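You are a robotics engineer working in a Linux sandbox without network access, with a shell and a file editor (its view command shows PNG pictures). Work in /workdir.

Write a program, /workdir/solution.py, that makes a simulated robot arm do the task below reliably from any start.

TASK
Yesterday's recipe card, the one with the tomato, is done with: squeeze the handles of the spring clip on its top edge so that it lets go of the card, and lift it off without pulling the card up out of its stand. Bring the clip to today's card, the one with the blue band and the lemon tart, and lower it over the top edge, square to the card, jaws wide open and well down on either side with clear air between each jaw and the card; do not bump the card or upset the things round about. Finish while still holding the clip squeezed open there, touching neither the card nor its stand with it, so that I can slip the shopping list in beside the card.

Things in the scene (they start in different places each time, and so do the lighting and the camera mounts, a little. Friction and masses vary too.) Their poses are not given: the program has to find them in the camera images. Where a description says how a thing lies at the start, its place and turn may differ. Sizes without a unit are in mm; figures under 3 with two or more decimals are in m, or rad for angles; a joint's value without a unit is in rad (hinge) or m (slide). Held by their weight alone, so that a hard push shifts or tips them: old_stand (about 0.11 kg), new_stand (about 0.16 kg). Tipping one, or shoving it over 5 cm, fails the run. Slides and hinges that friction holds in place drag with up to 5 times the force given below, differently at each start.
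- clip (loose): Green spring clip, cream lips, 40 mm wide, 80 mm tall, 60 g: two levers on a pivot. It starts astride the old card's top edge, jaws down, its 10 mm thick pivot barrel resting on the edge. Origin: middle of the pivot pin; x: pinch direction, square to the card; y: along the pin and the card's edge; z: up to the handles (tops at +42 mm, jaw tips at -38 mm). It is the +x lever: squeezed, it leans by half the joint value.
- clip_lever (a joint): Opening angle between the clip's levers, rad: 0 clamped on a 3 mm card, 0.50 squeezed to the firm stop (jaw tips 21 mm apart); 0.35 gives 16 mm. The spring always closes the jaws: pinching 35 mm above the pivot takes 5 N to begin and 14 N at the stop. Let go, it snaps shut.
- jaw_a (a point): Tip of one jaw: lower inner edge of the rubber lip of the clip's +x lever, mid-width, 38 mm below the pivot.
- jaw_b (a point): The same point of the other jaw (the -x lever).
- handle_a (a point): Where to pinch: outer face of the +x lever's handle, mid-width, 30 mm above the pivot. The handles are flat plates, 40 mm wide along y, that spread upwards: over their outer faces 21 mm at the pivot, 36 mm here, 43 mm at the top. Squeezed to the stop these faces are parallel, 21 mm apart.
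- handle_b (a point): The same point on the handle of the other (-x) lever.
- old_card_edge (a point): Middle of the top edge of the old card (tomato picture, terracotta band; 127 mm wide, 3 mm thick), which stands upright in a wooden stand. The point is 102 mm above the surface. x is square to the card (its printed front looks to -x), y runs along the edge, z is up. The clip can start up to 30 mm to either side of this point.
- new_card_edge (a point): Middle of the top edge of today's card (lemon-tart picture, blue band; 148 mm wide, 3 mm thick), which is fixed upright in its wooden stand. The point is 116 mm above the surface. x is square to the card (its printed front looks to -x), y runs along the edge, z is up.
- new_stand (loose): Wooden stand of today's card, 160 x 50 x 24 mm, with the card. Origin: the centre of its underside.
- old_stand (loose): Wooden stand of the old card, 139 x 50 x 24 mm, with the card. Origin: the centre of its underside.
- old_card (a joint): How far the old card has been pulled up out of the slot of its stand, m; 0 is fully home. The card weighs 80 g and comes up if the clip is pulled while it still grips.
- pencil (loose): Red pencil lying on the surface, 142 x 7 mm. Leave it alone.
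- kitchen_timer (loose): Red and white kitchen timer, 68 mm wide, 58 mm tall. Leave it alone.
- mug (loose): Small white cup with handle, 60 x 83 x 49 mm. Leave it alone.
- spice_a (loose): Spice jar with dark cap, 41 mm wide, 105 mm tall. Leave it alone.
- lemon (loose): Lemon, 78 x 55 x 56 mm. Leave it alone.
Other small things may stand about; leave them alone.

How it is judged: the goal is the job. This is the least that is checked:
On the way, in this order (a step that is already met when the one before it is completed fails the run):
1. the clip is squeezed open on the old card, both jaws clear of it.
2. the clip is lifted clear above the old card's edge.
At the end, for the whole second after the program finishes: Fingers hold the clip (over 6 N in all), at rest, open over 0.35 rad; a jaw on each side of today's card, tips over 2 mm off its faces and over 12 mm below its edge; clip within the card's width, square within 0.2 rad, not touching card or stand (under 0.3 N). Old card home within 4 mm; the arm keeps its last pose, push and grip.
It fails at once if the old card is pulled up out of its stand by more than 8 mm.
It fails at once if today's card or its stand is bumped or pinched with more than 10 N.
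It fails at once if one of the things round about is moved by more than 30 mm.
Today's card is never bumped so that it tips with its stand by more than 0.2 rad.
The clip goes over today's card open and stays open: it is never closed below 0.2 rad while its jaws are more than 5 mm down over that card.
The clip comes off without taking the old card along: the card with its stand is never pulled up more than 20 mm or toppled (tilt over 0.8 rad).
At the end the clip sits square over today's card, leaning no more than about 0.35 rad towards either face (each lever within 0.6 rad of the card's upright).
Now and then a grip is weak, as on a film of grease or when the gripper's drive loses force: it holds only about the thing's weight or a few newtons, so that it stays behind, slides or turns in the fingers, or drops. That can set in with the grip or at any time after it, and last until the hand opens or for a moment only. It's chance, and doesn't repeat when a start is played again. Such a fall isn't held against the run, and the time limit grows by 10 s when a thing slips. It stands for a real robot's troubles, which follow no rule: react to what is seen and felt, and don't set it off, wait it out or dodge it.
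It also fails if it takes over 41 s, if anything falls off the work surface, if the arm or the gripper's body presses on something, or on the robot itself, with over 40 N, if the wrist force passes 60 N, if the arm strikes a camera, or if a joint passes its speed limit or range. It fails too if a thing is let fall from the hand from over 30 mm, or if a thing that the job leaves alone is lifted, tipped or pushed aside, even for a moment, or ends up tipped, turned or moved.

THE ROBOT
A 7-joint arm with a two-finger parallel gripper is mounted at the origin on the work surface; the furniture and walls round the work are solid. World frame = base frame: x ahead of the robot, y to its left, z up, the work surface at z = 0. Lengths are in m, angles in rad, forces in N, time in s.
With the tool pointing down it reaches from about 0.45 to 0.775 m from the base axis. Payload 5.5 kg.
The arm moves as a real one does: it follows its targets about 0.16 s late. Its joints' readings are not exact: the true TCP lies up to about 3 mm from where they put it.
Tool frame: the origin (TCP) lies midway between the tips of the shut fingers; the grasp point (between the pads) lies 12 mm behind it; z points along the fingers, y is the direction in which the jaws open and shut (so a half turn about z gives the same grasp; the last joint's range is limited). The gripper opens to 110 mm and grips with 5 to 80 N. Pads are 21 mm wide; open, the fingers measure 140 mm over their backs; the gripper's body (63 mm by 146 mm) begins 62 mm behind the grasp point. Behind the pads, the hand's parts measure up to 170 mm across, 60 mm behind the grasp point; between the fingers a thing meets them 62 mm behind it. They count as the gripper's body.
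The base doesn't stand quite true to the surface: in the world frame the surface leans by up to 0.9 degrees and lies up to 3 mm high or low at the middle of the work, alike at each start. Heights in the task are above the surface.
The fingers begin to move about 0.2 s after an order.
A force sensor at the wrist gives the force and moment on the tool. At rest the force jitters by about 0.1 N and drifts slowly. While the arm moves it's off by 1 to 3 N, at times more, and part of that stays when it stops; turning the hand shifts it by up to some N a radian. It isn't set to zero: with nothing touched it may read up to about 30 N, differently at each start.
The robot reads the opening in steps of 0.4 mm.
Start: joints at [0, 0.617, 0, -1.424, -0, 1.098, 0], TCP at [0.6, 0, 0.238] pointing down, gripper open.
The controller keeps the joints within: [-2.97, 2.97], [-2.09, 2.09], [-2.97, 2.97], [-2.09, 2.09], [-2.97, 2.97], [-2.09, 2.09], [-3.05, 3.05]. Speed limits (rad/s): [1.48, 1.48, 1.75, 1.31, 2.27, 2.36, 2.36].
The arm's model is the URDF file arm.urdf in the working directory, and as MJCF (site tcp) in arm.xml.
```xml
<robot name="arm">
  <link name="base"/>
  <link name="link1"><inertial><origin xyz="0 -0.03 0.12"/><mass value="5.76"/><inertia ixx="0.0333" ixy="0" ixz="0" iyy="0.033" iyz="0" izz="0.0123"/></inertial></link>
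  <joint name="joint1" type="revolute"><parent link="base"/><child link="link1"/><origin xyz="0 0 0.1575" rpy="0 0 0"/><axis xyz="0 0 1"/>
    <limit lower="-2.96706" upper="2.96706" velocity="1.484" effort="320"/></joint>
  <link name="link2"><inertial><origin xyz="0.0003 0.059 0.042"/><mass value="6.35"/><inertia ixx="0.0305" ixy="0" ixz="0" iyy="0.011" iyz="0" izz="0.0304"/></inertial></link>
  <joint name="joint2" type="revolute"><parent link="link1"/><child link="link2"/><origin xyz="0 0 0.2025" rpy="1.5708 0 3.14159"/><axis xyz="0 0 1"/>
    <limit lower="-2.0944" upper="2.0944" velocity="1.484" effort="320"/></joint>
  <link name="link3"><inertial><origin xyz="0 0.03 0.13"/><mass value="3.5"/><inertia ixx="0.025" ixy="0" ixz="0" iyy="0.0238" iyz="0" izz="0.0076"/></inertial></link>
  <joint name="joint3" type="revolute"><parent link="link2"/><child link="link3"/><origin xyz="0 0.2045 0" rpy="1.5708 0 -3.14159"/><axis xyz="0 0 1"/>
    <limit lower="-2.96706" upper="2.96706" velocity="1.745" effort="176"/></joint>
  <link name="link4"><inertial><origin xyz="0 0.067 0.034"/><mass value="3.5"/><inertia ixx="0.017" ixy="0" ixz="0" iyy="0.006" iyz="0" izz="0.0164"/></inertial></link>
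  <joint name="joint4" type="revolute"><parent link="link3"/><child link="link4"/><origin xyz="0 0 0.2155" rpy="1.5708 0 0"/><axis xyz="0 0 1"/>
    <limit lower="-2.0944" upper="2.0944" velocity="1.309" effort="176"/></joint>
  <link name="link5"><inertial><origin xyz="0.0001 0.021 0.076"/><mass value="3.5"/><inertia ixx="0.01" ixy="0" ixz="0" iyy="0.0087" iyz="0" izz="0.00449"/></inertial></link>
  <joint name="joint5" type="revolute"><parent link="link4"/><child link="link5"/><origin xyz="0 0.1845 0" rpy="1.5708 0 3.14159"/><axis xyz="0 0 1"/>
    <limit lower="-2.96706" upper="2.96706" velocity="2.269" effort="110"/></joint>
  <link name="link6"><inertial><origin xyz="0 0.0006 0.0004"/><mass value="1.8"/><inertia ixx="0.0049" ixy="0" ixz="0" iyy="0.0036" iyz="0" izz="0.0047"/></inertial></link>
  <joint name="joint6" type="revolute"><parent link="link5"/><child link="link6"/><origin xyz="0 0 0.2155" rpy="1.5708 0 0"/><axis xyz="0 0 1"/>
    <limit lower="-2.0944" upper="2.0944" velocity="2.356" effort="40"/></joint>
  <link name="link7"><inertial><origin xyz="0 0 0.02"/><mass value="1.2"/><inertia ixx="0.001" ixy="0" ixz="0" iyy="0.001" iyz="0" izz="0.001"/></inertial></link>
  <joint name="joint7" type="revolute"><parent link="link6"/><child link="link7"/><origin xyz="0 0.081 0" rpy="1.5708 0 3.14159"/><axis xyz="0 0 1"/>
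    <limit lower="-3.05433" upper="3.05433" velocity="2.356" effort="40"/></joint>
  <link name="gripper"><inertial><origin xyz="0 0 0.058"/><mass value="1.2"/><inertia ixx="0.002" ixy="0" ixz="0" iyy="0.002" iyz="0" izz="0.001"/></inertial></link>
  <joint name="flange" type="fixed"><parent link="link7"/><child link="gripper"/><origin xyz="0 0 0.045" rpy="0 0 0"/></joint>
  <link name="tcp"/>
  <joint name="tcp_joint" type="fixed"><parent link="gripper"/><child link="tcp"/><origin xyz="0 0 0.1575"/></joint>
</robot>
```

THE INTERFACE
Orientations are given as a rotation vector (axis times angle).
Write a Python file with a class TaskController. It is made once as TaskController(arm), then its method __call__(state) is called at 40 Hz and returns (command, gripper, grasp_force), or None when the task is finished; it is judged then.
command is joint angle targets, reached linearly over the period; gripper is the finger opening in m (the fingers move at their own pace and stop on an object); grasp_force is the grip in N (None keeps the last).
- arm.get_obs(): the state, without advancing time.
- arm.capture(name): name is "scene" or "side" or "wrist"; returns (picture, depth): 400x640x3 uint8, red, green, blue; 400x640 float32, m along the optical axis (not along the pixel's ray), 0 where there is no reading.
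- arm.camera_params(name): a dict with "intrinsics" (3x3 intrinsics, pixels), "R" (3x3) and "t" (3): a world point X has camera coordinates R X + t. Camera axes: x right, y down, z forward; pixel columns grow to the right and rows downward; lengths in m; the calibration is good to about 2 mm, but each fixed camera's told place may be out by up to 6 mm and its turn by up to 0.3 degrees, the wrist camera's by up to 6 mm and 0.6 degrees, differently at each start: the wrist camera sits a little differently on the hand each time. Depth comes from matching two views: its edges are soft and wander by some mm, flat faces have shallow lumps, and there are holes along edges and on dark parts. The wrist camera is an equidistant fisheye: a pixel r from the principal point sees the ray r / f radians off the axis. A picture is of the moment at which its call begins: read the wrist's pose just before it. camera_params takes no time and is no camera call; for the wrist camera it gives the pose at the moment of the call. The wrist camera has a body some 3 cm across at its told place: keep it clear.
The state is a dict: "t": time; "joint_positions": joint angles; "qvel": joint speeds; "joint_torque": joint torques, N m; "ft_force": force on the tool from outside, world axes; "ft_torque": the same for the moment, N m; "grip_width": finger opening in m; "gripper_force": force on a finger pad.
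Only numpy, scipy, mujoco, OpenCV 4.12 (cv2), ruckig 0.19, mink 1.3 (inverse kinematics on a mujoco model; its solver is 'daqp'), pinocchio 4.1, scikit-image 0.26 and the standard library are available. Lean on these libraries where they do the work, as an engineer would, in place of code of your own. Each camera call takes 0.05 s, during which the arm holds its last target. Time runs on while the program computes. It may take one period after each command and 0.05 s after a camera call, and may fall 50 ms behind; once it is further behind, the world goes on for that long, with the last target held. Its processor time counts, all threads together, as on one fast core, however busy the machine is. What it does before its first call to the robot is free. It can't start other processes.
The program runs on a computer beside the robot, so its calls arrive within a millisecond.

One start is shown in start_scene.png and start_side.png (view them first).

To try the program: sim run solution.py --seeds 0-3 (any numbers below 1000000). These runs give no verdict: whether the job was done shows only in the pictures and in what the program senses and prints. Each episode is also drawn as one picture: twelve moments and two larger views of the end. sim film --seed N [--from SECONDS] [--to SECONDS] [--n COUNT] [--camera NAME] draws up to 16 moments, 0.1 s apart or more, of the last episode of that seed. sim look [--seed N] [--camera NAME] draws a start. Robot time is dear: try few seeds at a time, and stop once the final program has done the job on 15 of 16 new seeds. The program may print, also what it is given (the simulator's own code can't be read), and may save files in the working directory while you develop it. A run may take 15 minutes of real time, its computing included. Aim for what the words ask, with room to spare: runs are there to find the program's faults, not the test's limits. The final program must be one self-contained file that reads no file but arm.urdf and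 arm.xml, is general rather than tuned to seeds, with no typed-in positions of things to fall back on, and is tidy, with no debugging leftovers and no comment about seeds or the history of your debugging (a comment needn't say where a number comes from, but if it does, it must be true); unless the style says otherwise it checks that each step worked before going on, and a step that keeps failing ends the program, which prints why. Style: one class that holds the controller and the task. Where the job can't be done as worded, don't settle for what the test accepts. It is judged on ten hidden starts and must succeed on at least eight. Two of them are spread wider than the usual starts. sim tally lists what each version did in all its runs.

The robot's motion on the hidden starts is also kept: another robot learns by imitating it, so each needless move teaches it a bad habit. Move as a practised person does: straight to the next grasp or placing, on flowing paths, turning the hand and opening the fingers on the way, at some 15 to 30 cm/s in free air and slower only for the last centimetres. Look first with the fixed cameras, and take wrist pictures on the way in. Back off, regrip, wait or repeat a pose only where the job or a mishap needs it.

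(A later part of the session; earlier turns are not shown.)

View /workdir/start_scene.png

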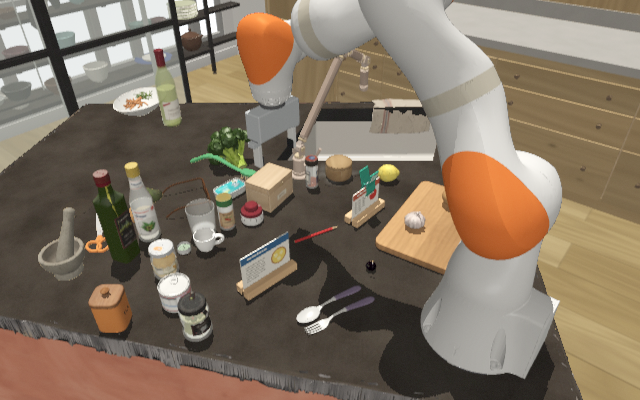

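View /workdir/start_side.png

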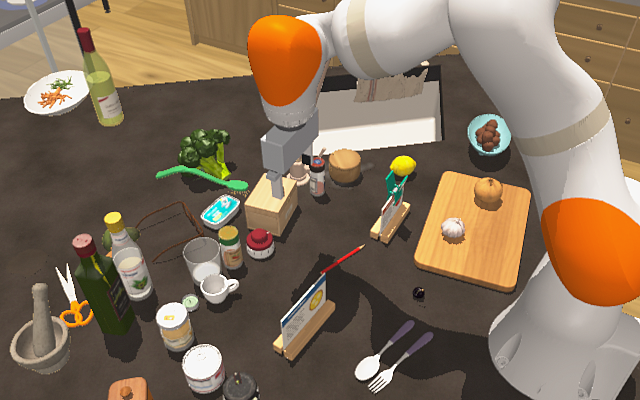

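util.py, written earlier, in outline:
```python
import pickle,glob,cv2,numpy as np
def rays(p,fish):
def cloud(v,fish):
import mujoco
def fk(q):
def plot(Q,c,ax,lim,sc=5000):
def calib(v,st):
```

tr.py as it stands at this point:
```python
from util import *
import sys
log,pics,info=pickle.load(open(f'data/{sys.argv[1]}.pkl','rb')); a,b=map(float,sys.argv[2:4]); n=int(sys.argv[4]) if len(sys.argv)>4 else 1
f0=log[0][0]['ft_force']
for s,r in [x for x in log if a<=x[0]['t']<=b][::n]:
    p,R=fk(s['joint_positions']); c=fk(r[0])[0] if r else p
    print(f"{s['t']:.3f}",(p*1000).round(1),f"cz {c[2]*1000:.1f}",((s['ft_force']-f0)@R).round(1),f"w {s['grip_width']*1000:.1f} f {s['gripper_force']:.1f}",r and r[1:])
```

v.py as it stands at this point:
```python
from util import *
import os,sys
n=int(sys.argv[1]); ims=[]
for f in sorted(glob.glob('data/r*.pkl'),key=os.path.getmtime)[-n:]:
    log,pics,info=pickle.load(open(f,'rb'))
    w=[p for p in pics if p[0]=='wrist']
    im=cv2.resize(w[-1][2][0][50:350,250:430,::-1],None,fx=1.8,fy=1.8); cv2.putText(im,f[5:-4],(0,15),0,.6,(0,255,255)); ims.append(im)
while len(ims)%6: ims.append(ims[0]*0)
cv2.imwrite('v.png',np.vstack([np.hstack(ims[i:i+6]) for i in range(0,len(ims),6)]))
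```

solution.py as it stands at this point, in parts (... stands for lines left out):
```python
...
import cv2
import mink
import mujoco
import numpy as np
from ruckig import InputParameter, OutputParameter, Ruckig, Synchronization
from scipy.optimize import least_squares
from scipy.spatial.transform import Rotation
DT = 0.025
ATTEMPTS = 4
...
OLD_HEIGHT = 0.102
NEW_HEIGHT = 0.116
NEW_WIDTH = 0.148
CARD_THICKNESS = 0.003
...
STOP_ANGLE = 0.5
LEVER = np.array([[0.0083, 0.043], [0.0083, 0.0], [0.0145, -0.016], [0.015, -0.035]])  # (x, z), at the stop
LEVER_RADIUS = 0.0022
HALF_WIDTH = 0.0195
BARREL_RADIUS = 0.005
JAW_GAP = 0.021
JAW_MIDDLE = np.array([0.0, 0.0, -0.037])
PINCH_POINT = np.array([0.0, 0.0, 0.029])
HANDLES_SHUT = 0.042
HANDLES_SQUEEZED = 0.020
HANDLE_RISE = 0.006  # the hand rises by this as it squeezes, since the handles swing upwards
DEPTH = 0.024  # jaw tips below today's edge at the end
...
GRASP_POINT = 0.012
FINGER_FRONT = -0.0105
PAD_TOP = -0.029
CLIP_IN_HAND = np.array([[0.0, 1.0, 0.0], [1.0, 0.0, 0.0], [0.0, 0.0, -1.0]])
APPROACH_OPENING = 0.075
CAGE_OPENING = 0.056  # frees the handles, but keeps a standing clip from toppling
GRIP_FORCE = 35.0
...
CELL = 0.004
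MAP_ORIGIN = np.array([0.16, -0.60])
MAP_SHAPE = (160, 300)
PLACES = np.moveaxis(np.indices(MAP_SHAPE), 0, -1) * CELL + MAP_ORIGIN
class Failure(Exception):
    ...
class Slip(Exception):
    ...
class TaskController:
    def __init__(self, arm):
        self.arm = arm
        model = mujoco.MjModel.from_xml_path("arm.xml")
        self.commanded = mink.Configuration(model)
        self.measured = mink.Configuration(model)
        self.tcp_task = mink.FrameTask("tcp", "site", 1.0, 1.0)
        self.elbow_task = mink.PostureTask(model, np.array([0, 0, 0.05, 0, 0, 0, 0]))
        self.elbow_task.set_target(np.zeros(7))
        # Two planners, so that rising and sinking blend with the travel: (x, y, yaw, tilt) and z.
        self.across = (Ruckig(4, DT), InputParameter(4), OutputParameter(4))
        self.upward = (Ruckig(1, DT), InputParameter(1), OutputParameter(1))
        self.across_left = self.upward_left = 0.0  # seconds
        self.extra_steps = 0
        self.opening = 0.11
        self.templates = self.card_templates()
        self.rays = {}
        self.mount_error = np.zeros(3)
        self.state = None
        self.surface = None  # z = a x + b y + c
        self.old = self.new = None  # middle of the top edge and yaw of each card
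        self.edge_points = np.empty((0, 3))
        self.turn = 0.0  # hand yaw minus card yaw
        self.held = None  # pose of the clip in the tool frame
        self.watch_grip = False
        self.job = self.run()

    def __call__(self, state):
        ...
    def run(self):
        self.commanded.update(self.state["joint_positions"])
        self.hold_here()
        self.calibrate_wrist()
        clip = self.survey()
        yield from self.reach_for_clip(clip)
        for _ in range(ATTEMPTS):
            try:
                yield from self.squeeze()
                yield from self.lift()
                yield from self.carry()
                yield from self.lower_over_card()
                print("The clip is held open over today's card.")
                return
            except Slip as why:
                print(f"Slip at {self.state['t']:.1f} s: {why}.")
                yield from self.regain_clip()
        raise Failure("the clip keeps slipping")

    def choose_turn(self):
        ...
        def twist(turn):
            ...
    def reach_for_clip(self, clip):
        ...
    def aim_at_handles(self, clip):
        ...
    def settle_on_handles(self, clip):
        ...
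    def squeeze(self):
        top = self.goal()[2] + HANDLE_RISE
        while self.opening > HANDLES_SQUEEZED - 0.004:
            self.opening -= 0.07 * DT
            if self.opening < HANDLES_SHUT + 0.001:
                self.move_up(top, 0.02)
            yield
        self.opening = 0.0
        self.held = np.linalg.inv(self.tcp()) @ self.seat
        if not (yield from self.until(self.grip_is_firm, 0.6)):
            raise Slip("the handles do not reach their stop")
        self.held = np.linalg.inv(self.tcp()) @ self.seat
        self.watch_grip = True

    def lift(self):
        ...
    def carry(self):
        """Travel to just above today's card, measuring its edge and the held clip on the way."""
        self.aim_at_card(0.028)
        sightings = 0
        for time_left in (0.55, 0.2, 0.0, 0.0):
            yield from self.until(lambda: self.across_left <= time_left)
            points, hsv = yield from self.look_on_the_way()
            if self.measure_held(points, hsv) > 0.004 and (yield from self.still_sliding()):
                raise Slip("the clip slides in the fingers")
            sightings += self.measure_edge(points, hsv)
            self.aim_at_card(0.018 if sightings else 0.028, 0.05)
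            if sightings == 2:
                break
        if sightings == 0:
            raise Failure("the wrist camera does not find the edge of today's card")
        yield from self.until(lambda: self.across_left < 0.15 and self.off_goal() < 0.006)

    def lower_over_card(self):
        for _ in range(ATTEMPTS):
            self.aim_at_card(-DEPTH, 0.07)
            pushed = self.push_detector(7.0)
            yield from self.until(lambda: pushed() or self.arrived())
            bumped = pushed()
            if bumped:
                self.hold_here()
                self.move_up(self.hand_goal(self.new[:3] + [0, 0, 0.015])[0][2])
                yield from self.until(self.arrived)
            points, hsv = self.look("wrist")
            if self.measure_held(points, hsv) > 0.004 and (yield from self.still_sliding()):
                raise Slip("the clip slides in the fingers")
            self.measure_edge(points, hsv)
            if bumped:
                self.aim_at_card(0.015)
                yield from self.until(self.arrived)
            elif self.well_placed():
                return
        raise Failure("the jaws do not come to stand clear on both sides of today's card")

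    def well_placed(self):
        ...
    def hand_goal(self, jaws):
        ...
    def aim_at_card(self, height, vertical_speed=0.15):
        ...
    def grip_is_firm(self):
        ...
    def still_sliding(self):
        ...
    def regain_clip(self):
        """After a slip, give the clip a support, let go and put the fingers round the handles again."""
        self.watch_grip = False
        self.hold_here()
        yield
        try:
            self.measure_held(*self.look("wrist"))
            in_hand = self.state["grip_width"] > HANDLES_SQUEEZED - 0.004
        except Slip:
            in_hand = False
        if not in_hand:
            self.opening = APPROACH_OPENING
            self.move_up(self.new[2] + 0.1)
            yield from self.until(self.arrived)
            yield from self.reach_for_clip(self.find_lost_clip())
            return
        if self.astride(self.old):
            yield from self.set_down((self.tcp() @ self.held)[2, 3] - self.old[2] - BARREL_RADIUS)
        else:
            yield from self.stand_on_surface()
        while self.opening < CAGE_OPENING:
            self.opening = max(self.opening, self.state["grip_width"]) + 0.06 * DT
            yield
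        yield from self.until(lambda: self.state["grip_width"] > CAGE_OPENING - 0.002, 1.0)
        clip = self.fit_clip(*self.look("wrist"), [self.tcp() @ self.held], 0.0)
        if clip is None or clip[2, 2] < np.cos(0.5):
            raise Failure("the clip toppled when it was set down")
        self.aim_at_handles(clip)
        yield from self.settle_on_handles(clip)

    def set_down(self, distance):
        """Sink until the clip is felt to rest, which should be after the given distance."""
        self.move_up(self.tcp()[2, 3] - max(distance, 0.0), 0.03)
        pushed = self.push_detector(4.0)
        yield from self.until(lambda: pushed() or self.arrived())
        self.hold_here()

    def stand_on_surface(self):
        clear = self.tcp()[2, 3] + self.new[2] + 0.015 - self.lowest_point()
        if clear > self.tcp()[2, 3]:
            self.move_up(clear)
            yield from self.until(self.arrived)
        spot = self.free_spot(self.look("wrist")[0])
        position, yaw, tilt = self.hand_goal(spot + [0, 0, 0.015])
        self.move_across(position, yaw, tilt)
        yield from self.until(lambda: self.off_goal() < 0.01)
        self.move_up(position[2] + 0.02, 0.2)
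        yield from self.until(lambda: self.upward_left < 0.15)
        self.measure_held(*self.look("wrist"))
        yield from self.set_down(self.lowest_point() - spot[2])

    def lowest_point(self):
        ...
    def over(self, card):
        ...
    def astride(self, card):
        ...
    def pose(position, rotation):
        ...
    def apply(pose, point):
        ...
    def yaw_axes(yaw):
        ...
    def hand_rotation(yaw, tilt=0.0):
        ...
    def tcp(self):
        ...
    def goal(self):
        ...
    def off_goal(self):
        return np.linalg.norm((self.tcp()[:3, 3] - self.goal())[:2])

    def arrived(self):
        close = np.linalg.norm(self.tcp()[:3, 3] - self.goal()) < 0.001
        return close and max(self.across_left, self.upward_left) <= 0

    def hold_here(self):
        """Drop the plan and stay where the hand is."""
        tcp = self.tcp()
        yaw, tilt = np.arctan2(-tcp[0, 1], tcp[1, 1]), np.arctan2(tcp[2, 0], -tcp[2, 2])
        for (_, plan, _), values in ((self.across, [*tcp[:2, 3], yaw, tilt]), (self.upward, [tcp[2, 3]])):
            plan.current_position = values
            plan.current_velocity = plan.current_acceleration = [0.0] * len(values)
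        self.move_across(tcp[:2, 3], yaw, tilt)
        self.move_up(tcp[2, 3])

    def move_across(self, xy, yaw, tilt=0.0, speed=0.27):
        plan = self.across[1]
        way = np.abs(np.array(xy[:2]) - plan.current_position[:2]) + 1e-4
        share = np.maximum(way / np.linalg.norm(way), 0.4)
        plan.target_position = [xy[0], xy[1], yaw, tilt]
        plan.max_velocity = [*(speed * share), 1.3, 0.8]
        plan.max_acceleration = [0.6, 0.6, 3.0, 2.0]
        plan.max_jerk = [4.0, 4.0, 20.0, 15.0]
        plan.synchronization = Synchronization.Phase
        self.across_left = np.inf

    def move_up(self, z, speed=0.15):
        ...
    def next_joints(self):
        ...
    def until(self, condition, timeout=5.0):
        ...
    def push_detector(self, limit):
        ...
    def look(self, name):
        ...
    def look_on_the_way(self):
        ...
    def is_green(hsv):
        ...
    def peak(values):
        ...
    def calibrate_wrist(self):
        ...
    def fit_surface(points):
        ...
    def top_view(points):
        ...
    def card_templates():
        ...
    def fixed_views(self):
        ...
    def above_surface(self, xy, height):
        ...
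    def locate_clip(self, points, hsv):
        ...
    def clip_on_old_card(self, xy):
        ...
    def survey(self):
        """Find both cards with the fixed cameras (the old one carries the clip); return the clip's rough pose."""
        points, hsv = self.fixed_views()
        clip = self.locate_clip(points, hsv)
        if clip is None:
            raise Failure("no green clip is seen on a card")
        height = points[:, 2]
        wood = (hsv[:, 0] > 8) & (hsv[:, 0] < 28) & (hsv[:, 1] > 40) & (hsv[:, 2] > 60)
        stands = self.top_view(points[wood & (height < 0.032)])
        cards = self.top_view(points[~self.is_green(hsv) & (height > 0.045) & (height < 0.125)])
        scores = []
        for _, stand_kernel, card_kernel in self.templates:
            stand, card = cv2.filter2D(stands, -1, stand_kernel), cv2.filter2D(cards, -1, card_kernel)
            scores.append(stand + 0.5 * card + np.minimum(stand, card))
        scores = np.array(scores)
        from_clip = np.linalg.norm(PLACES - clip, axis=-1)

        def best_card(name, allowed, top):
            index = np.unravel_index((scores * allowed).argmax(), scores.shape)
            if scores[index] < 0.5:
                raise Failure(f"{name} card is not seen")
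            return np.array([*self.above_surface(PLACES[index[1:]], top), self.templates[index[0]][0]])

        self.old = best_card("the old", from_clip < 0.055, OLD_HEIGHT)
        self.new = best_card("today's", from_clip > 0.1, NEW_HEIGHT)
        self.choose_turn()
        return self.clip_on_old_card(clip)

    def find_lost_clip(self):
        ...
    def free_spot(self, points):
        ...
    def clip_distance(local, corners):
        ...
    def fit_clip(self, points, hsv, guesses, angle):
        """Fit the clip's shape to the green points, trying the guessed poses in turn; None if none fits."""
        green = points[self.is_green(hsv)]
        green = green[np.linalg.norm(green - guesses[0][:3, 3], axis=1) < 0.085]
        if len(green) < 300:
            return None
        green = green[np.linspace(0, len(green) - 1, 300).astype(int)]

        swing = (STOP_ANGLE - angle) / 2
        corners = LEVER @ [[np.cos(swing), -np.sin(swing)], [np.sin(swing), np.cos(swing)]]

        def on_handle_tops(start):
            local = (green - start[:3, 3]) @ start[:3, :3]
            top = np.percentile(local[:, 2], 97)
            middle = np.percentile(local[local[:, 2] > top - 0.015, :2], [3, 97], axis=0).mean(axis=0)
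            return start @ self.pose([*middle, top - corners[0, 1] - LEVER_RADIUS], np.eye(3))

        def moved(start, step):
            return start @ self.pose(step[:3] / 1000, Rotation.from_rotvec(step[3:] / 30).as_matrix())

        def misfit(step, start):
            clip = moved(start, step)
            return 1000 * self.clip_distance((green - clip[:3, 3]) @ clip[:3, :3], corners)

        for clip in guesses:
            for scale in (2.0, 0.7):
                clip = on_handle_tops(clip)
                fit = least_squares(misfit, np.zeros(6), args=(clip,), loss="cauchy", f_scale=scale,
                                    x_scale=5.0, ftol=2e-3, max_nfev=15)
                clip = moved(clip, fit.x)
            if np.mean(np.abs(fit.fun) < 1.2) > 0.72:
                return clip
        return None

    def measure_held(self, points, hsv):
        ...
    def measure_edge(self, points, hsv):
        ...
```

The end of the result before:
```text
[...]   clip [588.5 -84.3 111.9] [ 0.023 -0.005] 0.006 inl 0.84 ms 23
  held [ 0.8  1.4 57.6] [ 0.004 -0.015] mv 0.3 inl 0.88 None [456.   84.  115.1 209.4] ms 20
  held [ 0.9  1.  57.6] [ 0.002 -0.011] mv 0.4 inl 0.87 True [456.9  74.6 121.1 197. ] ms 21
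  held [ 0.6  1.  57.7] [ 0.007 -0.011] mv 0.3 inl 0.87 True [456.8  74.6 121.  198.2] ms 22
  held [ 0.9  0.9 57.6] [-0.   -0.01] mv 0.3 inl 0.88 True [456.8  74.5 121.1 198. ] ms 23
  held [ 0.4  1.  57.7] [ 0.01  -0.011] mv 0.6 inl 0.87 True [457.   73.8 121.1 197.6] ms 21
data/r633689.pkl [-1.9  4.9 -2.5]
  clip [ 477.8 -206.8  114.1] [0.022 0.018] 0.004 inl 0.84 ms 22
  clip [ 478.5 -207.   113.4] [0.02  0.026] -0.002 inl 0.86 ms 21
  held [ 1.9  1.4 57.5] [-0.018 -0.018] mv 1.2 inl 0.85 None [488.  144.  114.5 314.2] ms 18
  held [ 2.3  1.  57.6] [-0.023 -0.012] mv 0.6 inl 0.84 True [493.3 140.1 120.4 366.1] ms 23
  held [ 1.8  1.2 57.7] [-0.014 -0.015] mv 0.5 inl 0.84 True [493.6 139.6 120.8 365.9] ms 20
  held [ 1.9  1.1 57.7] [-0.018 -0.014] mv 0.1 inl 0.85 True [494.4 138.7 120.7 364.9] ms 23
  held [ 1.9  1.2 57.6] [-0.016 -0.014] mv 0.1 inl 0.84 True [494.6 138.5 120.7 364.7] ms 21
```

```bash
cd /workdir; cat solution.py wrap.py > dev.py; sim run dev.py --seeds 16-19 | grep -v -e drawn -e printed
cat > prof.py <<'E'
from util import *
import os,sys
n=int(sys.argv[1]); rows=[]
for f in sorted(glob.glob('data/r*.pkl'),key=os.path.getmtime)[-n:]:
    log,pics,info=pickle.load(open(f,'rb')); T=max(10,log[-1][0]['t'])
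    im=np.full((260,1500,3),255,'u1'); t=np.array([s['t'] for s,_ in log]); P=np.array([fk(s['joint_positions'])[0] for s,_ in log])
    V=np.array([(fk(s['joint_positions']+s['qvel']*1e-3)[0]-p)*1e3 for (s,_),p in zip(log,P)]); F=np.array([s['ft_force'] for s,_ in log]); F=np.linalg.norm(F-F[0],axis=1)
    for y,c in((np.hypot(V[:,0],V[:,1])/.32,(200,0,0)),(abs(V[:,2])/.32,(0,150,0)),(P[:,2]/.25,(0,0,0)),(F/30,(0,0,255)),(np.array([s['grip_width'] for s,_ in log])/.12,(200,0,200))):
        cv2.polylines(im,[np.c_[t/T*1500,255-y*250].astype(int)],0,c)
    for p in pics: cv2.line(im,(int(p[1]['t']/T*1500),0),(int(p[1]['t']/T*1500),12),(0,0,0))
    for k in range(int(T)): cv2.putText(im,str(k),(int(k/T*1500),255),0,.4,(0,0,0))
    cv2.putText(im,f,(1250,25),0,.5,(0,0,0)); rows.append(im)
cv2.imwrite('p.png',np.vstack(rows))
E
python prof.py 4
```

View /workdir/p.png

```text
seed 16: ran (9.47 s, 0.14 s of it while the program computed)
  peaks (forces smoothed over 0.04 s; joint_speed as a share of its limit): {'wrist_N': 2.3, 'joint_speed': 0.66}
    The clip is held open over today's card.
    LOG r975682 end 7.97 held from 3.47 width 0.0199 0.0232 pad 34.8 mount [ 0.0021  0.0006 -0.0022]
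seed 17: ran (8.27 s, 0.14 s of it while the program computed)
  peaks (forces smoothed over 0.04 s; joint_speed as a share of its limit): {'wrist_N': 2.25, 'joint_speed': 0.68}
    The clip is held open over today's card.
    LOG r1397562 end 6.77 held from 3.44 width 0.0199 0.0232 pad 35.0 mount [-0.0041  0.0007 -0.0022]
seed 18: ran (8.42 s, 0.12 s of it while the program computed)
  peaks (forces smoothed over 0.04 s; joint_speed as a share of its limit): {'wrist_N': 2.28, 'joint_speed': 0.67}
    The clip is held open over today's card.
    LOG r1125685 end 6.92 held from 3.02 width 0.0199 0.0232 pad 34.9 mount [ 0.0027 -0.0013 -0.0028]
seed 19: ran (8.35 s, 0.12 s of it while the program computed)
  peaks (forces smoothed over 0.04 s; joint_speed as a share of its limit): {'wrist_N': 2.3, 'joint_speed': 0.66}
    The clip is held open over today's card.
    LOG r1898916 end 6.85 held from 3.05 width 0.0199 0.0232 pad 34.9 mount [0.0011 0.0027 0.0015]
4 run
```

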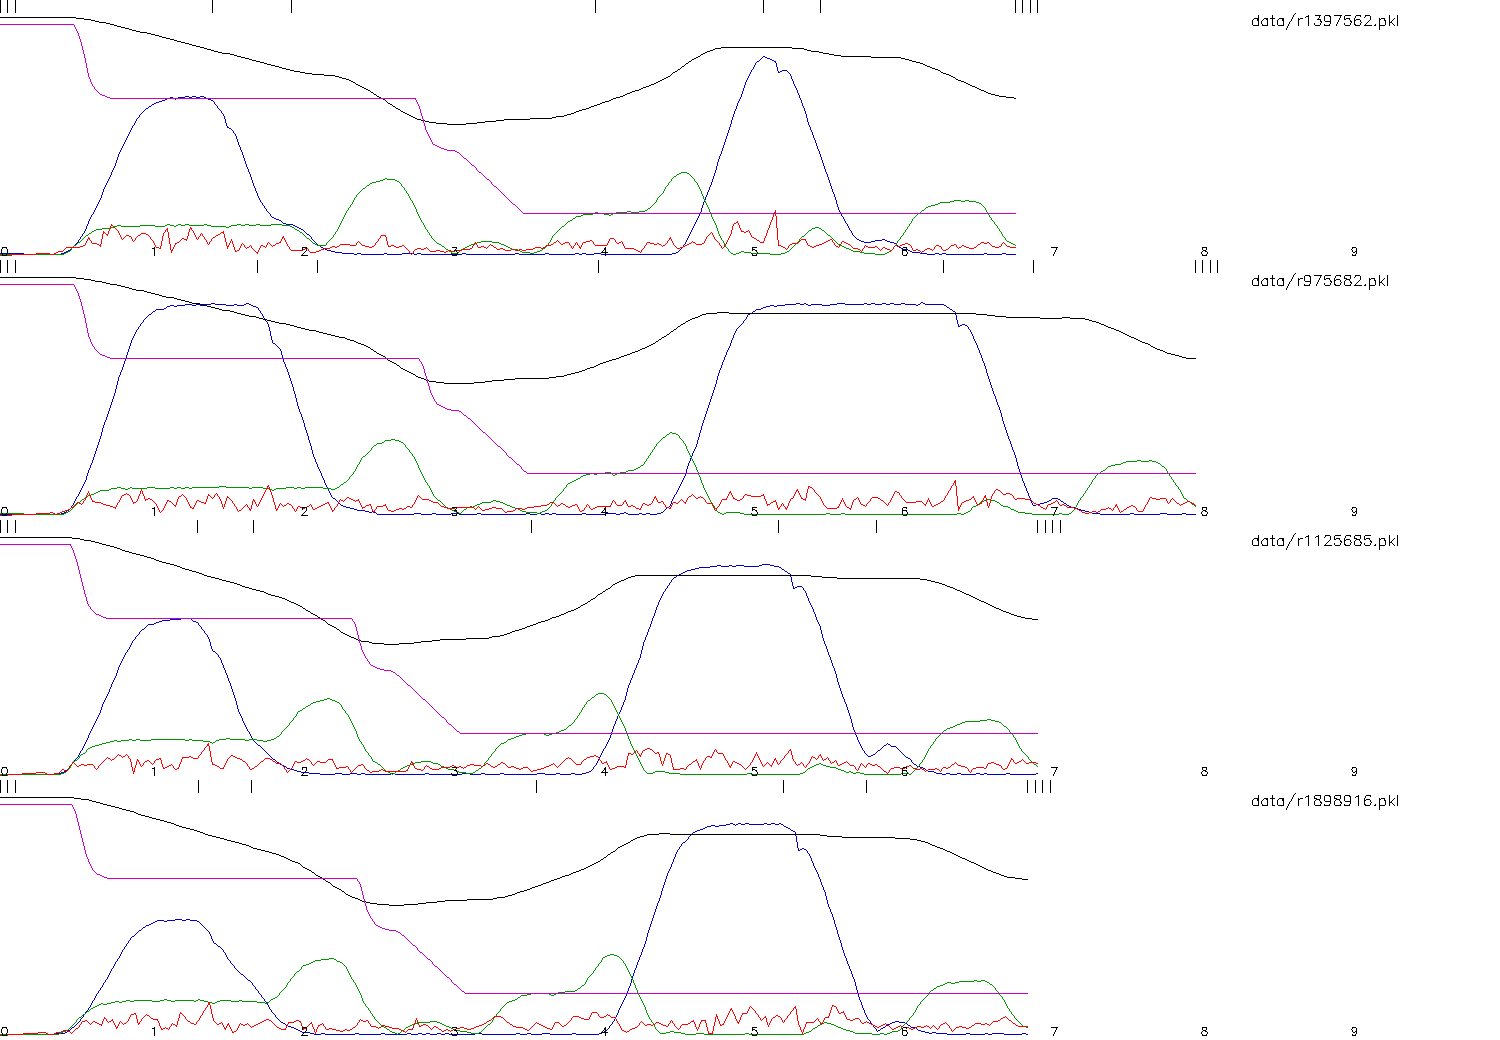

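```bash
cd /workdir; python - <<'E'
s=open('solution.py').read()
s=s.replace("""        plan.max_acceleration = [0.6, 0.6, 3.0, 2.0]
        plan.max_jerk = [4.0, 4.0, 20.0, 15.0]
""","""        # A goal corrected in mid-move may need firmer braking, or the hand would overshoot it.
        firmness = 1.6 if np.linalg.norm(plan.current_velocity[:2]) > 0.05 else 1.0
        plan.max_acceleration = firmness * np.array([0.6, 0.6, 3.0, 2.0])
        plan.max_jerk = firmness * np.array([4.0, 4.0, 20.0, 15.0])
""")
s=s.replace("self.across_left < 0.15 and self.off_goal() < 0.006","self.across_left < 0.15 and self.off_goal() < 0.02")
s=s.replace("for time_left in (0.55, 0.2, 0.0, 0.0):","for time_left in (0.6, 0.15, 0.0, 0.0):")
open('solution.py','w').write(s)
E
cat > inj.py <<'E'

_Dev = TaskController
class TaskController(_Dev):
    _t0=None; _done=False
    def __call__(s, st):
        r=super().__call__(st)
        if r is None: return r
        if s._t0 is None and r[1]==0: s._t0=st['t']
        on = (r[1]<.049 and s._t0 is None and ONSET<0) or (s._t0 is not None and ONSET<=st['t']-s._t0<ONSET+DUR)
        if s._t0 is not None and r[1]>.05: s._done=True
        if on and not s._done: return (r[0],r[1],5.0) if KIND=='force' else (r[0],0.06,r[2])
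        return r
E
mk(){ (cat solution.py wrap.py; echo "KIND,ONSET,DUR='$2',$3,$4"; cat inj.py) > inj_$1.py; }
mk a force -1 99; mk b force 0.5 99; mk c force 2.0 99; mk d force 2.0 0.3
for m in a b c d; do (sim run inj_$m.py --seeds 16-16 > o_$m.txt 2>&1); echo == $m; cat o_$m.txt; done; python prof.py 1
```

```text
== a
seed 16: ran (11.72 s, 0.14 s of it while the program computed)
  peaks (forces smoothed over 0.04 s; joint_speed as a share of its limit): {'wrist_N': 21.93, 'joint_speed': 0.66}
  printed:
    Slip at 4.0 s: the handles do not reach their stop.
    The clip is held open over today's card.
    LOG r975682 end 10.22 held from 4.59 width 0.0199 0.0561 pad 0.0 mount [ 0.0021  0.0006 -0.0022]
seed 16 drawn, picture: /workdir/pics/film_36_16.png
1 run
== b
seed 16: ran (11.81 s, 0.13 s of it while the program computed)
  peaks (forces smoothed over 0.04 s; joint_speed as a share of its limit): {'wrist_N': 21.8, 'joint_speed': 0.66}
  printed:
    Slip at 3.9 s: the grip gave way.
    The clip is held open over today's card.
    LOG r975682 end 10.31 held from 3.46 width 0.0199 0.0565 pad 0.0 mount [ 0.0021  0.0006 -0.0022]
seed 16 drawn, picture: /workdir/pics/film_37_16.png
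1 run
== c
seed 16: ran (15.52 s, 0.15 s of it while the program computed)
  peaks (forces smoothed over 0.04 s; joint_speed as a share of its limit): {'wrist_N': 19.26, 'joint_speed': 0.66}
  printed:
    Slip at 5.3 s: the grip gave way.
    The clip is held open over today's card.
    LOG r975682 end 14.03 held from 3.45 width 0.0199 0.0568 pad 0.0 mount [ 0.0021  0.0006 -0.0022]
seed 16 drawn, picture: /workdir/pics/film_38_16.png
1 run
== d
seed 16: ran (15.76 s, 0.16 s of it while the program computed)
  peaks (forces smoothed over 0.04 s; joint_speed as a share of its limit): {'wrist_N': 12.31, 'joint_speed': 0.66}
  printed:
    Slip at 5.4 s: the grip gave way.
    The clip is held open over today's card.
    LOG r975682 end 14.26 held from 3.48 width 0.0199 0.0576 pad 0.0 mount [ 0.0021  0.0006 -0.0022]
seed 16 drawn, picture: /workdir/pics/film_39_16.png
1 run
```

View /workdir/pics/film_38_16.png

View /workdir/p.png

```bash
cd /workdir; python tr.py r975682 5.2 11.2 3; sim tally
```

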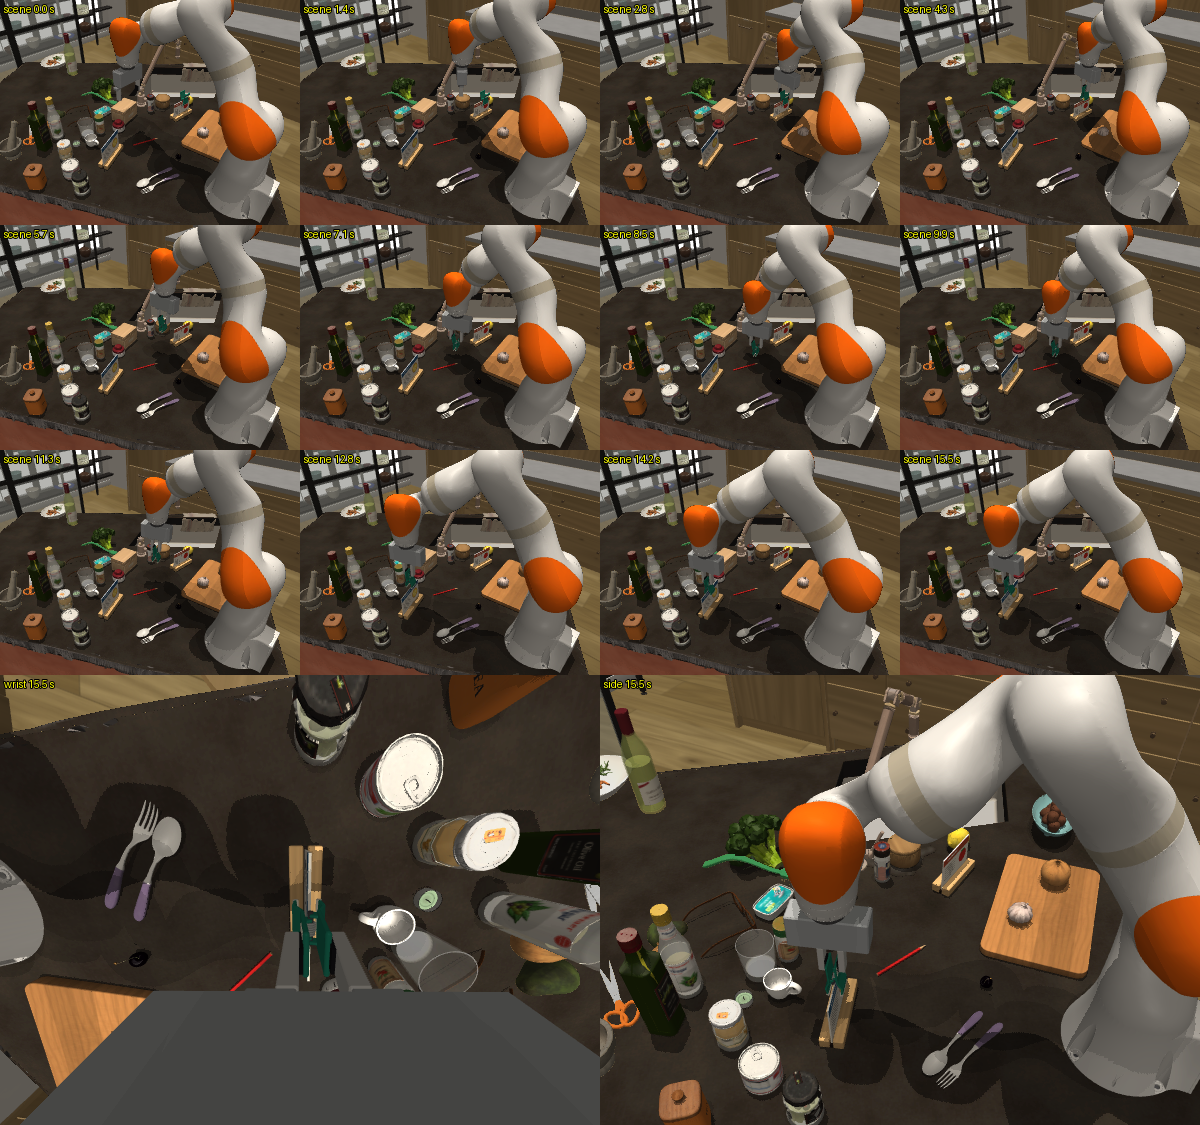

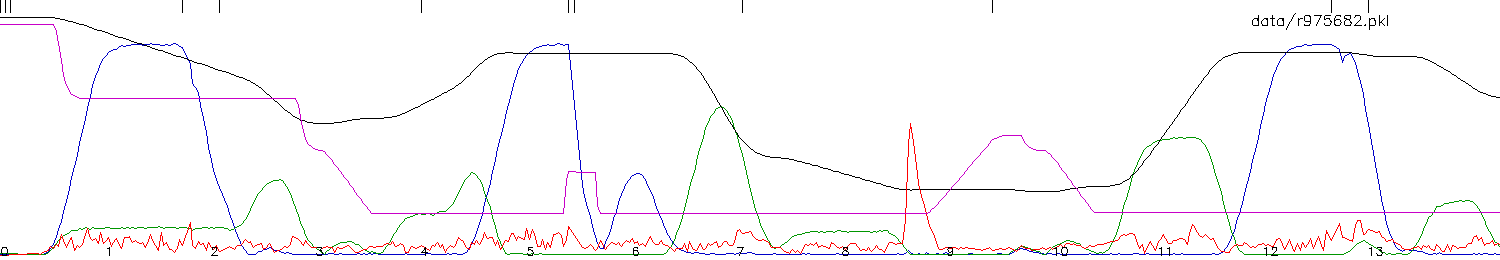

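```text
5.208 [ 495.7 -195.1  201.7] cz 201.7 [ 0.9  1.2 -0.3] w 19.9 f 34.8 (0.0, 35.0)
5.283 [ 497.9 -175.   201.7] cz 201.7 [-0.7  0.9  2.1] w 19.9 f 34.8 (0.0, 35.0)
5.358 [ 500.  -154.9  201.7] cz 201.7 [-0.2  0.8  0.6] w 19.9 f 34.8 (0.0, 35.0)
5.533 [ 501.8 -138.6  201.7] cz 201.7 [0.4 0.3 0.8] w 39.5 f 5.0 (0.0, 35.0)
5.608 [ 501.2 -143.7  201.7] cz 201.7 [1.  0.5 0.6] w 39.5 f 5.0 (0.0, 35.0)
5.683 [ 500.8 -146.   201.7] cz 201.7 [ 0.2 -0.   0.8] w 23.9 f 12.3 (0.0, 35.0)
5.758 [ 500.4 -146.   201.6] cz 201.7 [ 0.5 -0.4  0.3] w 19.9 f 34.9 (0.0, 35.0)
5.833 [ 499.5 -143.9  201.6] cz 201.7 [ 0.7 -0.4  1.2] w 19.9 f 34.9 (0.0, 35.0)
5.908 [ 498.2 -139.4  201.6] cz 201.7 [ 1.  -0.3  0.3] w 19.9 f 34.9 (0.0, 35.0)
5.983 [ 496.5 -133.   201.6] cz 201.7 [-1.2 -0.4  0.9] w 19.9 f 34.9 (0.0, 35.0)
6.058 [ 494.4 -125.6  201.7] cz 201.7 [-1.3  0.2  0.9] w 19.9 f 34.9 (0.0, 35.0)
6.133 [ 492.4 -118.3  201.7] cz 201.7 [-0.5  0.9  0.3] w 19.9 f 34.9 (0.0, 35.0)
6.208 [ 490.6 -112.1  201.7] cz 201.7 [-0.9  0.4  1. ] w 19.9 f 34.9 (0.0, 35.0)
6.283 [ 489.4 -107.8  201.7] cz 200.8 [-1.8 -0.3 -0.1] w 19.9 f 34.9 (0.0, 35.0)
6.358 [ 488.7 -105.3  201.5] cz 197.3 [-0.7 -0.7 -0.1] w 19.9 f 34.9 (0.0, 35.0)
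6.433 [ 488.4 -104.1  200.3] cz 190.5 [ 0.1 -0.6 -0.4] w 19.9 f 34.9 (0.0, 35.0)
6.508 [ 488.3 -103.6  197.1] cz 180.2 [ 0.2 -1.1 -0.7] w 19.9 f 34.9 (0.0, 35.0)
6.583 [ 488.2 -103.4  191.1] cz 166.9 [-0.3 -0.2 -0.7] w 19.9 f 34.9 (0.0, 35.0)
6.658 [ 488.3 -103.3  182.1] cz 152.0 [-0.6 -1.1  0.5] w 19.9 f 34.9 (0.0, 35.0)
6.733 [ 488.3 -103.3  170.4] cz 137.0 [-1.3  0.5  0.1] w 19.9 f 34.9 (0.0, 35.0)
6.808 [ 488.4 -103.3  156.9] cz 122.8 [ 0.4 -1.   1.2] w 19.9 f 34.9 (0.0, 35.0)
6.883 [ 488.4 -103.3  142.8] cz 111.2 [ 0.7 -1.   1.1] w 19.9 f 34.9 (0.0, 35.0)
6.958 [ 488.3 -103.2  129.2] cz 103.0 [ 0.3 -1.   0.1] w 19.9 f 34.9 (0.0, 35.0)
7.033 [ 488.2 -103.2  117.4] cz 98.1 [-1.1 -0.6  2.9] w 19.9 f 34.9 (0.0, 35.0)
7.158 [ 488.  -103.2  104.3] cz 96.5 [-0.6 -0.9  2. ] w 19.9 f 34.9 (0.0, 35.0)
7.233 [ 488.  -103.2  100.4] cz 96.8 [-0.  -0.1  1.8] w 19.9 f 34.9 (0.0, 35.0)
7.308 [ 487.9 -103.2   98.3] cz 96.7 [-0.1 -0.4  1.4] w 19.9 f 34.9 (0.0, 35.0)
7.383 [ 488.  -103.2   97.4] cz 95.0 [-0.1 -0.6  0.7] w 19.9 f 34.9 (0.0, 35.0)
7.458 [ 488.  -103.2   96.6] cz 92.7 [-0.3 -0.1  0.3] w 19.9 f 34.9 (0.0, 35.0)
7.533 [ 488.  -103.2   95.2] cz 90.5 [-0.   0.5  0.3] w 19.9 f 34.9 (0.0, 35.0)
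7.608 [ 488.  -103.2   93.3] cz 88.2 [ 0.1 -0.1  0.1] w 19.9 f 34.9 (0.0, 35.0)
7.683 [ 488.  -103.2   91.2] cz 86.0 [-0.5 -0.7  0.7] w 19.9 f 34.9 (0.0, 35.0)
7.758 [ 488.  -103.2   89.1] cz 83.7 [ 0.1 -1.1  1.1] w 19.9 f 34.9 (0.0, 35.0)
7.833 [ 488.  -103.2   86.8] cz 81.5 [-0.2 -0.1  1. ] w 19.9 f 34.9 (0.0, 35.0)
7.908 [ 488.  -103.2   84.6] cz 79.2 [-0.1 -1.1  1. ] w 19.9 f 34.9 (0.0, 35.0)
7.983 [ 488.  -103.2   82.4] cz 77.0 [-0.  -0.3  0.7] w 19.9 f 34.9 (0.0, 35.0)
8.058 [ 488.  -103.2   80.1] cz 74.7 [-0.1 -0.3  1. ] w 19.9 f 34.9 (0.0, 35.0)
8.133 [ 488.  -103.2   77.9] cz 72.5 [-0.7 -0.8  0.8] w 19.9 f 34.9 (0.0, 35.0)
8.208 [ 488.  -103.2   75.6] cz 70.2 [ 0.2 -0.6  0.3] w 19.9 f 34.9 (0.0, 35.0)
8.283 [ 488.  -103.2   73.4] cz 68.0 [-0.3 -0.1  0.2] w 19.9 f 34.9 (0.0, 35.0)
8.358 [ 488.  -103.2   71.1] cz 65.7 [-0.4 -0.5  0.3] w 19.9 f 34.9 (0.0, 35.0)
8.433 [ 488.  -103.2   68.9] cz 64.4 [-0.7 -0.1  0.9] w 19.9 f 34.9 (0.0, 35.0)
8.508 [ 488.  -103.2   66.8] cz 64.3 [-0.6 -0.4  1.1] w 19.9 f 34.9 (0.0, 35.0)
8.583 [ 488.  -103.2   65.5] cz 64.3 [-0.7 -0.3  1.1] w 19.9 f 34.9 (0.0, 35.0)
8.658 [ 488.1 -103.2   65. ] cz 65.2 [ -0.6   1.2 -15.7] w 19.9 f 35.0 (0.024410000000000005, 35.0)
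8.733 [ 488.1 -103.2   65.1] cz 65.2 [-0.8  1.  -8.4] w 19.9 f 35.0 (0.02891000000000001, 35.0)
8.808 [ 488.  -103.2   65.1] cz 65.2 [-0.6  0.7 -4.9] w 19.9 f 34.9 (0.03341000000000001, 35.0)
8.883 [ 488.1 -103.2   65.2] cz 65.2 [-0.5 -0.6 -2.1] w 22.8 f 9.9 (0.03791000000000001, 35.0)
8.958 [ 488.  -103.2   65.2] cz 65.2 [-0.5 -0.2  0.5] w 27.2 f 8.6 (0.04241000000000002, 35.0)
9.033 [ 488.  -103.2   65.1] cz 65.2 [-0.5 -0.3  0.5] w 31.5 f 7.3 (0.04691000000000002, 35.0)
9.108 [ 488.  -103.2   65.1] cz 65.2 [-0.4 -0.4  0.5] w 35.8 f 5.9 (0.051410000000000025, 35.0)
9.183 [ 488.  -103.2   65.1] cz 65.2 [-0.6 -0.3  0.5] w 40.5 f 4.5 (0.05591000000000003, 35.0)
9.258 [ 488.  -103.2   65.2] cz 65.2 [-0.5 -0.4  0.3] w 44.9 f 0.1 (0.05741000000000003, 35.0)
9.333 [ 488.  -103.2   65.2] cz 65.2 [-0.5 -0.2 -0.1] w 49.2 f 0.0 (0.05741000000000003, 35.0)
9.408 [ 488.  -103.2   65.2] cz 65.2 [-0.7 -0.5 -0.2] w 53.6 f 0.0 (0.05741000000000003, 35.0)
9.533 [ 488.  -103.2   65.2] cz 64.8 [-0.6 -0.4 -0.1] w 57.2 f 0.0 (0.05, 35.0)
9.608 [ 488.1 -103.1   65.1] cz 63.5 [-0.6 -0.4 -0.4] w 57.2 f 0.0 (0.05, 35.0)
9.683 [ 488.4 -103.1   64.6] cz 62.8 [-0.6 -0.  -0.3] w 57.6 f 0.0 (0.05, 35.0)
9.758 [ 489.  -103.    63.9] cz 62.8 [-0.6 -0.5  0.1] w 52.9 f 0.0 (0.0465, 35.0)
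9.833 [ 489.4 -103.    63.3] cz 62.9 [-0.3 -0.6 -0.2] w 50.7 f 0.0 (0.041249999999999995, 35.0)
9.908 [ 489.6 -103.    63. ] cz 64.0 [-0.4 -0.7 -0.3] w 50.0 f 0.0 (0.03599999999999999, 35.0)
9.983 [ 489.7 -102.9   63.2] cz 65.5 [-0.6 -0.7  0.1] w 48.1 f 0.0 (0.030749999999999986, 35.0)
10.058 [ 489.8 -102.9   64. ] cz 67.0 [-0.1 -0.6  0.8] w 43.8 f 3.9 (0.02549999999999998, 35.0)
10.133 [ 489.8 -102.9   65.1] cz 68.4 [-0.8 -0.8  0.9] w 38.7 f 5.6 (0.020249999999999976, 35.0)
10.208 [ 489.8 -102.9   66.5] cz 68.8 [-0.5 -0.5  1.2] w 33.3 f 7.2 (0.014999999999999973, 35.0)
10.283 [ 489.8 -102.9   67.6] cz 68.8 [-0.4 -0.7  0.7] w 28.2 f 8.7 (0.0, 35.0)
10.358 [ 489.8 -102.9   68.2] cz 68.8 [-0.6 -0.5  0.8] w 23.2 f 13.0 (0.0, 35.0)
10.433 [ 489.8 -102.9   68.5] cz 69.1 [-0.7 -0.6  0.9] w 20.3 f 34.4 (0.0, 35.0)
10.508 [ 489.8 -102.9   68.7] cz 71.6 [-0.5 -0.6  1.2] w 20.3 f 34.4 (0.0, 35.0)
10.583 [ 489.8 -102.9   69.5] cz 77.3 [-0.6 -0.6  1.4] w 20.3 f 34.4 (0.0, 35.0)
10.658 [ 489.7 -102.9   71.9] cz 86.3 [-0.5 -1.   2. ] w 20.3 f 34.4 (0.0, 35.0)
10.733 [ 489.7 -102.9   76.9] cz 97.3 [-0.6 -0.6  2.4] w 20.3 f 34.4 (0.0, 35.0)
10.808 [ 489.8 -102.9   84.5] cz 108.5 [-1. -0.  1.] w 20.3 f 34.4 (0.0, 35.0)
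10.883 [ 489.9 -102.9   94. ] cz 119.8 [-0.2 -0.1  0. ] w 20.3 f 34.4 (0.0, 35.0)
10.958 [ 489.9 -103.   104.5] cz 131.0 [-1.  -0.1 -0.6] w 20.3 f 34.4 (0.0, 35.0)
11.033 [ 490.  -103.   115.4] cz 142.3 [-0.2  0.   1.8] w 20.3 f 34.4 (0.0, 35.0)
11.108 [ 490.  -103.   126.5] cz 153.5 [-0.2  1.1  0.8] w 20.3 f 34.4 (0.0, 35.0)
11.183 [ 490.  -103.   137.7] cz 164.8 [-1.4  0.1  1. ] w 20.3 f 34.4 (0.0, 35.0)
version 1, grab.py: 12 runs, on seeds 0-11; peak wrist force 0 N, highest fall 0 mm, largest shift of a thing to be left alone 0 mm
version 2, hover.py: 3 runs, on seeds 0-2; peak wrist force 2 N, highest fall 0 mm, largest shift of a thing to be left alone 0 mm
version 3, dev.py: 4 runs, on seeds 0-3; peak wrist force 38 N, highest fall 0 mm, largest shift of a thing to be left alone 0 mm
version 4, dev.py: 12 runs, on seeds 4-15; peak wrist force 26 N, highest fall 0 mm, largest shift of a thing to be left alone 0 mm
version 5, dev.py: 4 runs, on seeds 16-19; peak wrist force 2 N, highest fall 0 mm, largest shift of a thing to be left alone 0 mm
version 6, inj_a.py: 1 runs, on seeds 16; peak wrist force 22 N, highest fall 0 mm, largest shift of a thing to be left alone 0 mm
version 7, inj_b.py: 1 runs, on seeds 16; peak wrist force 22 N, highest fall 0 mm, largest shift of a thing to be left alone 0 mm
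version 8, inj_c.py: 1 runs, on seeds 16; peak wrist force 19 N, highest fall 0 mm, largest shift of a thing to be left alone 0 mm
version 9, inj_d.py: 1 runs, on seeds 16; peak wrist force 12 N, highest fall 0 mm, largest shift of a thing to be left alone 0 mm
The program as it stands hasn't run.
```

```bash
cd /workdir; python - <<'E'
s=open('solution.py').read()
def rep(a,b):
    global s
    assert s.count(a)==1,(s.count(a),a); s=s.replace(a,b)
rep("""        self.commanded = mink.Configuration(model)
""","""        model.jnt_range[:] *= 0.985
        self.commanded = mink.Configuration(model)
""")
rep("""        self.held = None  # pose of the clip in the tool frame
""","""        self.seat = None  # pose of the clip before it is squeezed
        self.held = None  # pose of the clip in the tool frame
""")
rep("""        yield from self.reach_for_clip(clip)
        for _ in range(ATTEMPTS):
            try:
                yield from self.squeeze()
""","""        yield from self.reach_for_clip(clip)
        # The clip rests on the old edge, so the close view of it corrects both cards' heights.
        height_error = self.old[2] - (self.seat[2, 3] - BARREL_RADIUS)
        self.old[2] -= height_error
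        self.new[2] -= height_error
        for _ in range(ATTEMPTS):
            try:
                if not self.holding:
                    yield from self.squeeze()
""")
s=s.replace("self.watch_grip","self.holding")
rep("""        \"\"\"After a slip, give the clip a support, let go and put the fingers round the handles again.\"\"\"
        self.holding = False
        self.hold_here()
        yield
        try:
            self.measure_held(*self.look("wrist"))
            in_hand = self.state["grip_width"] > HANDLES_SQUEEZED - 0.004
        except Slip:
            in_hand = False
        if not in_hand:
            self.opening = APPROACH_OPENING
            self.move_up(self.new[2] + 0.1)
            yield from self.until(self.arrived)
            yield from self.reach_for_clip(self.find_lost_clip())
            return
        if self.astride(self.old):
""","""        \"\"\"Stop after a slip, see what became of the clip, and get ready to go on with it.\"\"\"
        gave_way = self.holding and not self.grip_is_firm()
        self.holding = False
        self.brake()
        yield from self.until(lambda: self.across_left <= 0)
        try:
            self.measure_held(*self.look("wrist"))
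            in_hand = self.state["grip_width"] > HANDLES_SQUEEZED - 0.004
            if gave_way and self.grip_is_firm() and self.held[2, 3] < 0.03:
                self.holding = not (yield from self.still_sliding())
        except Slip:
            in_hand = False
        if not in_hand:
            self.opening = APPROACH_OPENING
            self.move_up(self.new[2] + 0.1)
            yield from self.until(self.arrived)
            yield from self.reach_for_clip(self.find_lost_clip())
        elif not self.holding:
            yield from self.regrip()

    def regrip(self):
        \"\"\"Rest the clip on the old card or on the surface, let go, and put the fingers round the handles anew.\"\"\"
        if self.astride(self.old):
""")
rep("""        self.move_up(self.tcp()[2, 3] - max(distance, 0.0), 0.03)
        pushed = self.push_detector(4.0)
        yield from self.until(lambda: pushed() or self.arrived())
        self.hold_here()
""","""        self.move_up(self.tcp()[2, 3] - max(distance - 0.001, 0.0), 0.03)
        pushed = self.push_detector(4.0)
        yield from self.until(lambda: pushed() or self.arrived())
        if pushed():
            self.brake()
""")
rep("Sink until the clip is felt to rest, which should be after the given distance.","Sink by the distance to the clip's support, or less if the clip is felt to rest sooner.")
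rep("""        self.move_up(position[2] + 0.02, 0.2)
        yield from self.until(lambda: self.upward_left < 0.15)
        self.measure_held(*self.look("wrist"))
""","""        self.move_up(position[2], 0.2)
        yield from self.until(lambda: self.upward_left <= 0)
        self.measure_held(*self.look("wrist"))
""")
rep("""                self.hold_here()
                self.move_up(self.hand_goal""","""                self.brake()
                self.move_up(self.hand_goal""")
rep("""        self.commanded.update(self.state["joint_positions"])
        self.hold_here()
""","""        self.start_plans()
""")
a=s.index("    def hold_here"); b=s.index("    def move_across")
s=s[:a]+'''    def start_plans(self):
        self.commanded.update(self.state["joint_positions"])
        tcp = self.tcp()
        self.across[1].current_position = [*tcp[:2, 3], np.arctan2(-tcp[0, 1], tcp[1, 1]), 0.0]
        self.brake()

    def brake(self):
        """Hold the present height at once, and let the travel run out."""
        height = self.tcp()[2, 3]
        plan = self.upward[1]
        plan.current_position, plan.current_velocity, plan.current_acceleration = [height], [0.0], [0.0]
        self.move_up(height)
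        plan = self.across[1]
        x, y, yaw, tilt = np.array(plan.current_position) + 0.22 * np.array(plan.current_velocity)
        self.move_across([x, y], yaw, tilt)

'''+s[b:]
rep("[*(speed * share), 1.3, 0.8]","[*(speed * share), 1.2, 0.8]")
rep("""        green = green[np.linalg.norm(green - guesses[0][:3, 3], axis=1) < 0.085]
""","""        green = green[(np.abs((green - guesses[0][:3, 3]) @ guesses[0][:3, :3]) < [0.05, 0.06, 0.07]).all(axis=1)]
""")
rep("""        green = green[np.linspace(0, len(green) - 1, 300).astype(int)]

""","""        green = green[np.linspace(0, len(green) - 1, 300).astype(int)]
""")
rep("""        for _ in range(ATTEMPTS):
            try:
                if not self.holding:
                    yield from self.squeeze()
                yield from self.lift()
                yield from self.carry()
                yield from self.lower_over_card()
                print("The clip is held open over today's card.")
                return
            except Slip as why:
                print(f"Slip at {self.state['t']:.1f} s: {why}.")
                yield from self.regain_clip()
""","""        for attempt in range(ATTEMPTS):
            try:
                if attempt > 0:
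                    yield from self.regain_clip()
                if not self.holding:
                    yield from self.squeeze()
                yield from self.lift()
                yield from self.carry()
                yield from self.lower_over_card()
                print("The clip is held open over today's card.")
                return
            except Slip as why:
                print(f"Slip at {self.state['t']:.1f} s: {why}.")
""")
open('solution.py','w').write(s)
E
cat > off2.py <<'E'
from util import *
import solution,time,os,re
src=open('solution.py').read().replace("        self.old = best_card(","        self.S=scores.max(0);self.fc=from_clip\n        self.old = best_card(")
exec(src)
class Arm:
    def get_obs(s): return s.st
    def camera_params(s,n): return s.v[n][2]
    def capture(s,n): return s.v[n][:2]
for f in sorted(glob.glob('data/r*.pkl'),key=os.path.getmtime):
    log,pics,info=pickle.load(open(f,'rb')); a=Arm(); c=TaskController(a)
    a.st=c.state=pics[0][1]; a.v={n:v for n,_,v in pics[:3]}
    c.calibrate_wrist(); clip=c.survey()
    dn=np.linalg.norm(PLACES-c.new[:2],axis=-1)
    w=[p for p in pics if p[0]=='wrist']; tops=[]
    for n,st,v in w[1:4]:
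        a.st=st;a.v={'wrist':v};P,h=c.look('wrist'); L=(P-c.old[:3])@c.yaw_axes(c.old[3])
        m=(abs(L[:,0])<.02)&(abs(L[:,1])<.07)&(abs(L[:,2])<.018)&(np.linalg.norm(P[:,:2]-clip[:2,3],axis=1)>.033)&~c.is_green(h)
        tops.append(np.percentile(P[m,2],92)*1e3 if m.sum()>10 else np.nan)
    print(f,'old %.2f new %.2f other %.2f'%(c.S[c.fc<.055].max(),c.S[c.fc>.1].max(),c.S[(c.fc>.1)&(dn>.1)].max()),'old edge',np.round(tops,1),'coarse err',((c.new-info['new'])*1e3).round(0))
E
OMP_NUM_THREADS=1 python off2.py
```

```text
Traceback (most recent call last):
  File "/workdir/off2.py", line 19, in <module>
    print(f,'old %.2f new %.2f other %.2f'%(c.S[c.fc<.055].max(),c.S[c.fc>.1].max(),c.S[(c.fc>.1)&(dn>.1)].max()),'old edge',np.round(tops,1),'coarse err',((c.new-info['new'])*1e3).round(0))
                                                                                                                                                             ~~~~~^~~~~~~~~~~~
TypeError: unsupported operand type(s) for -: 'float' and 'NoneType'
```

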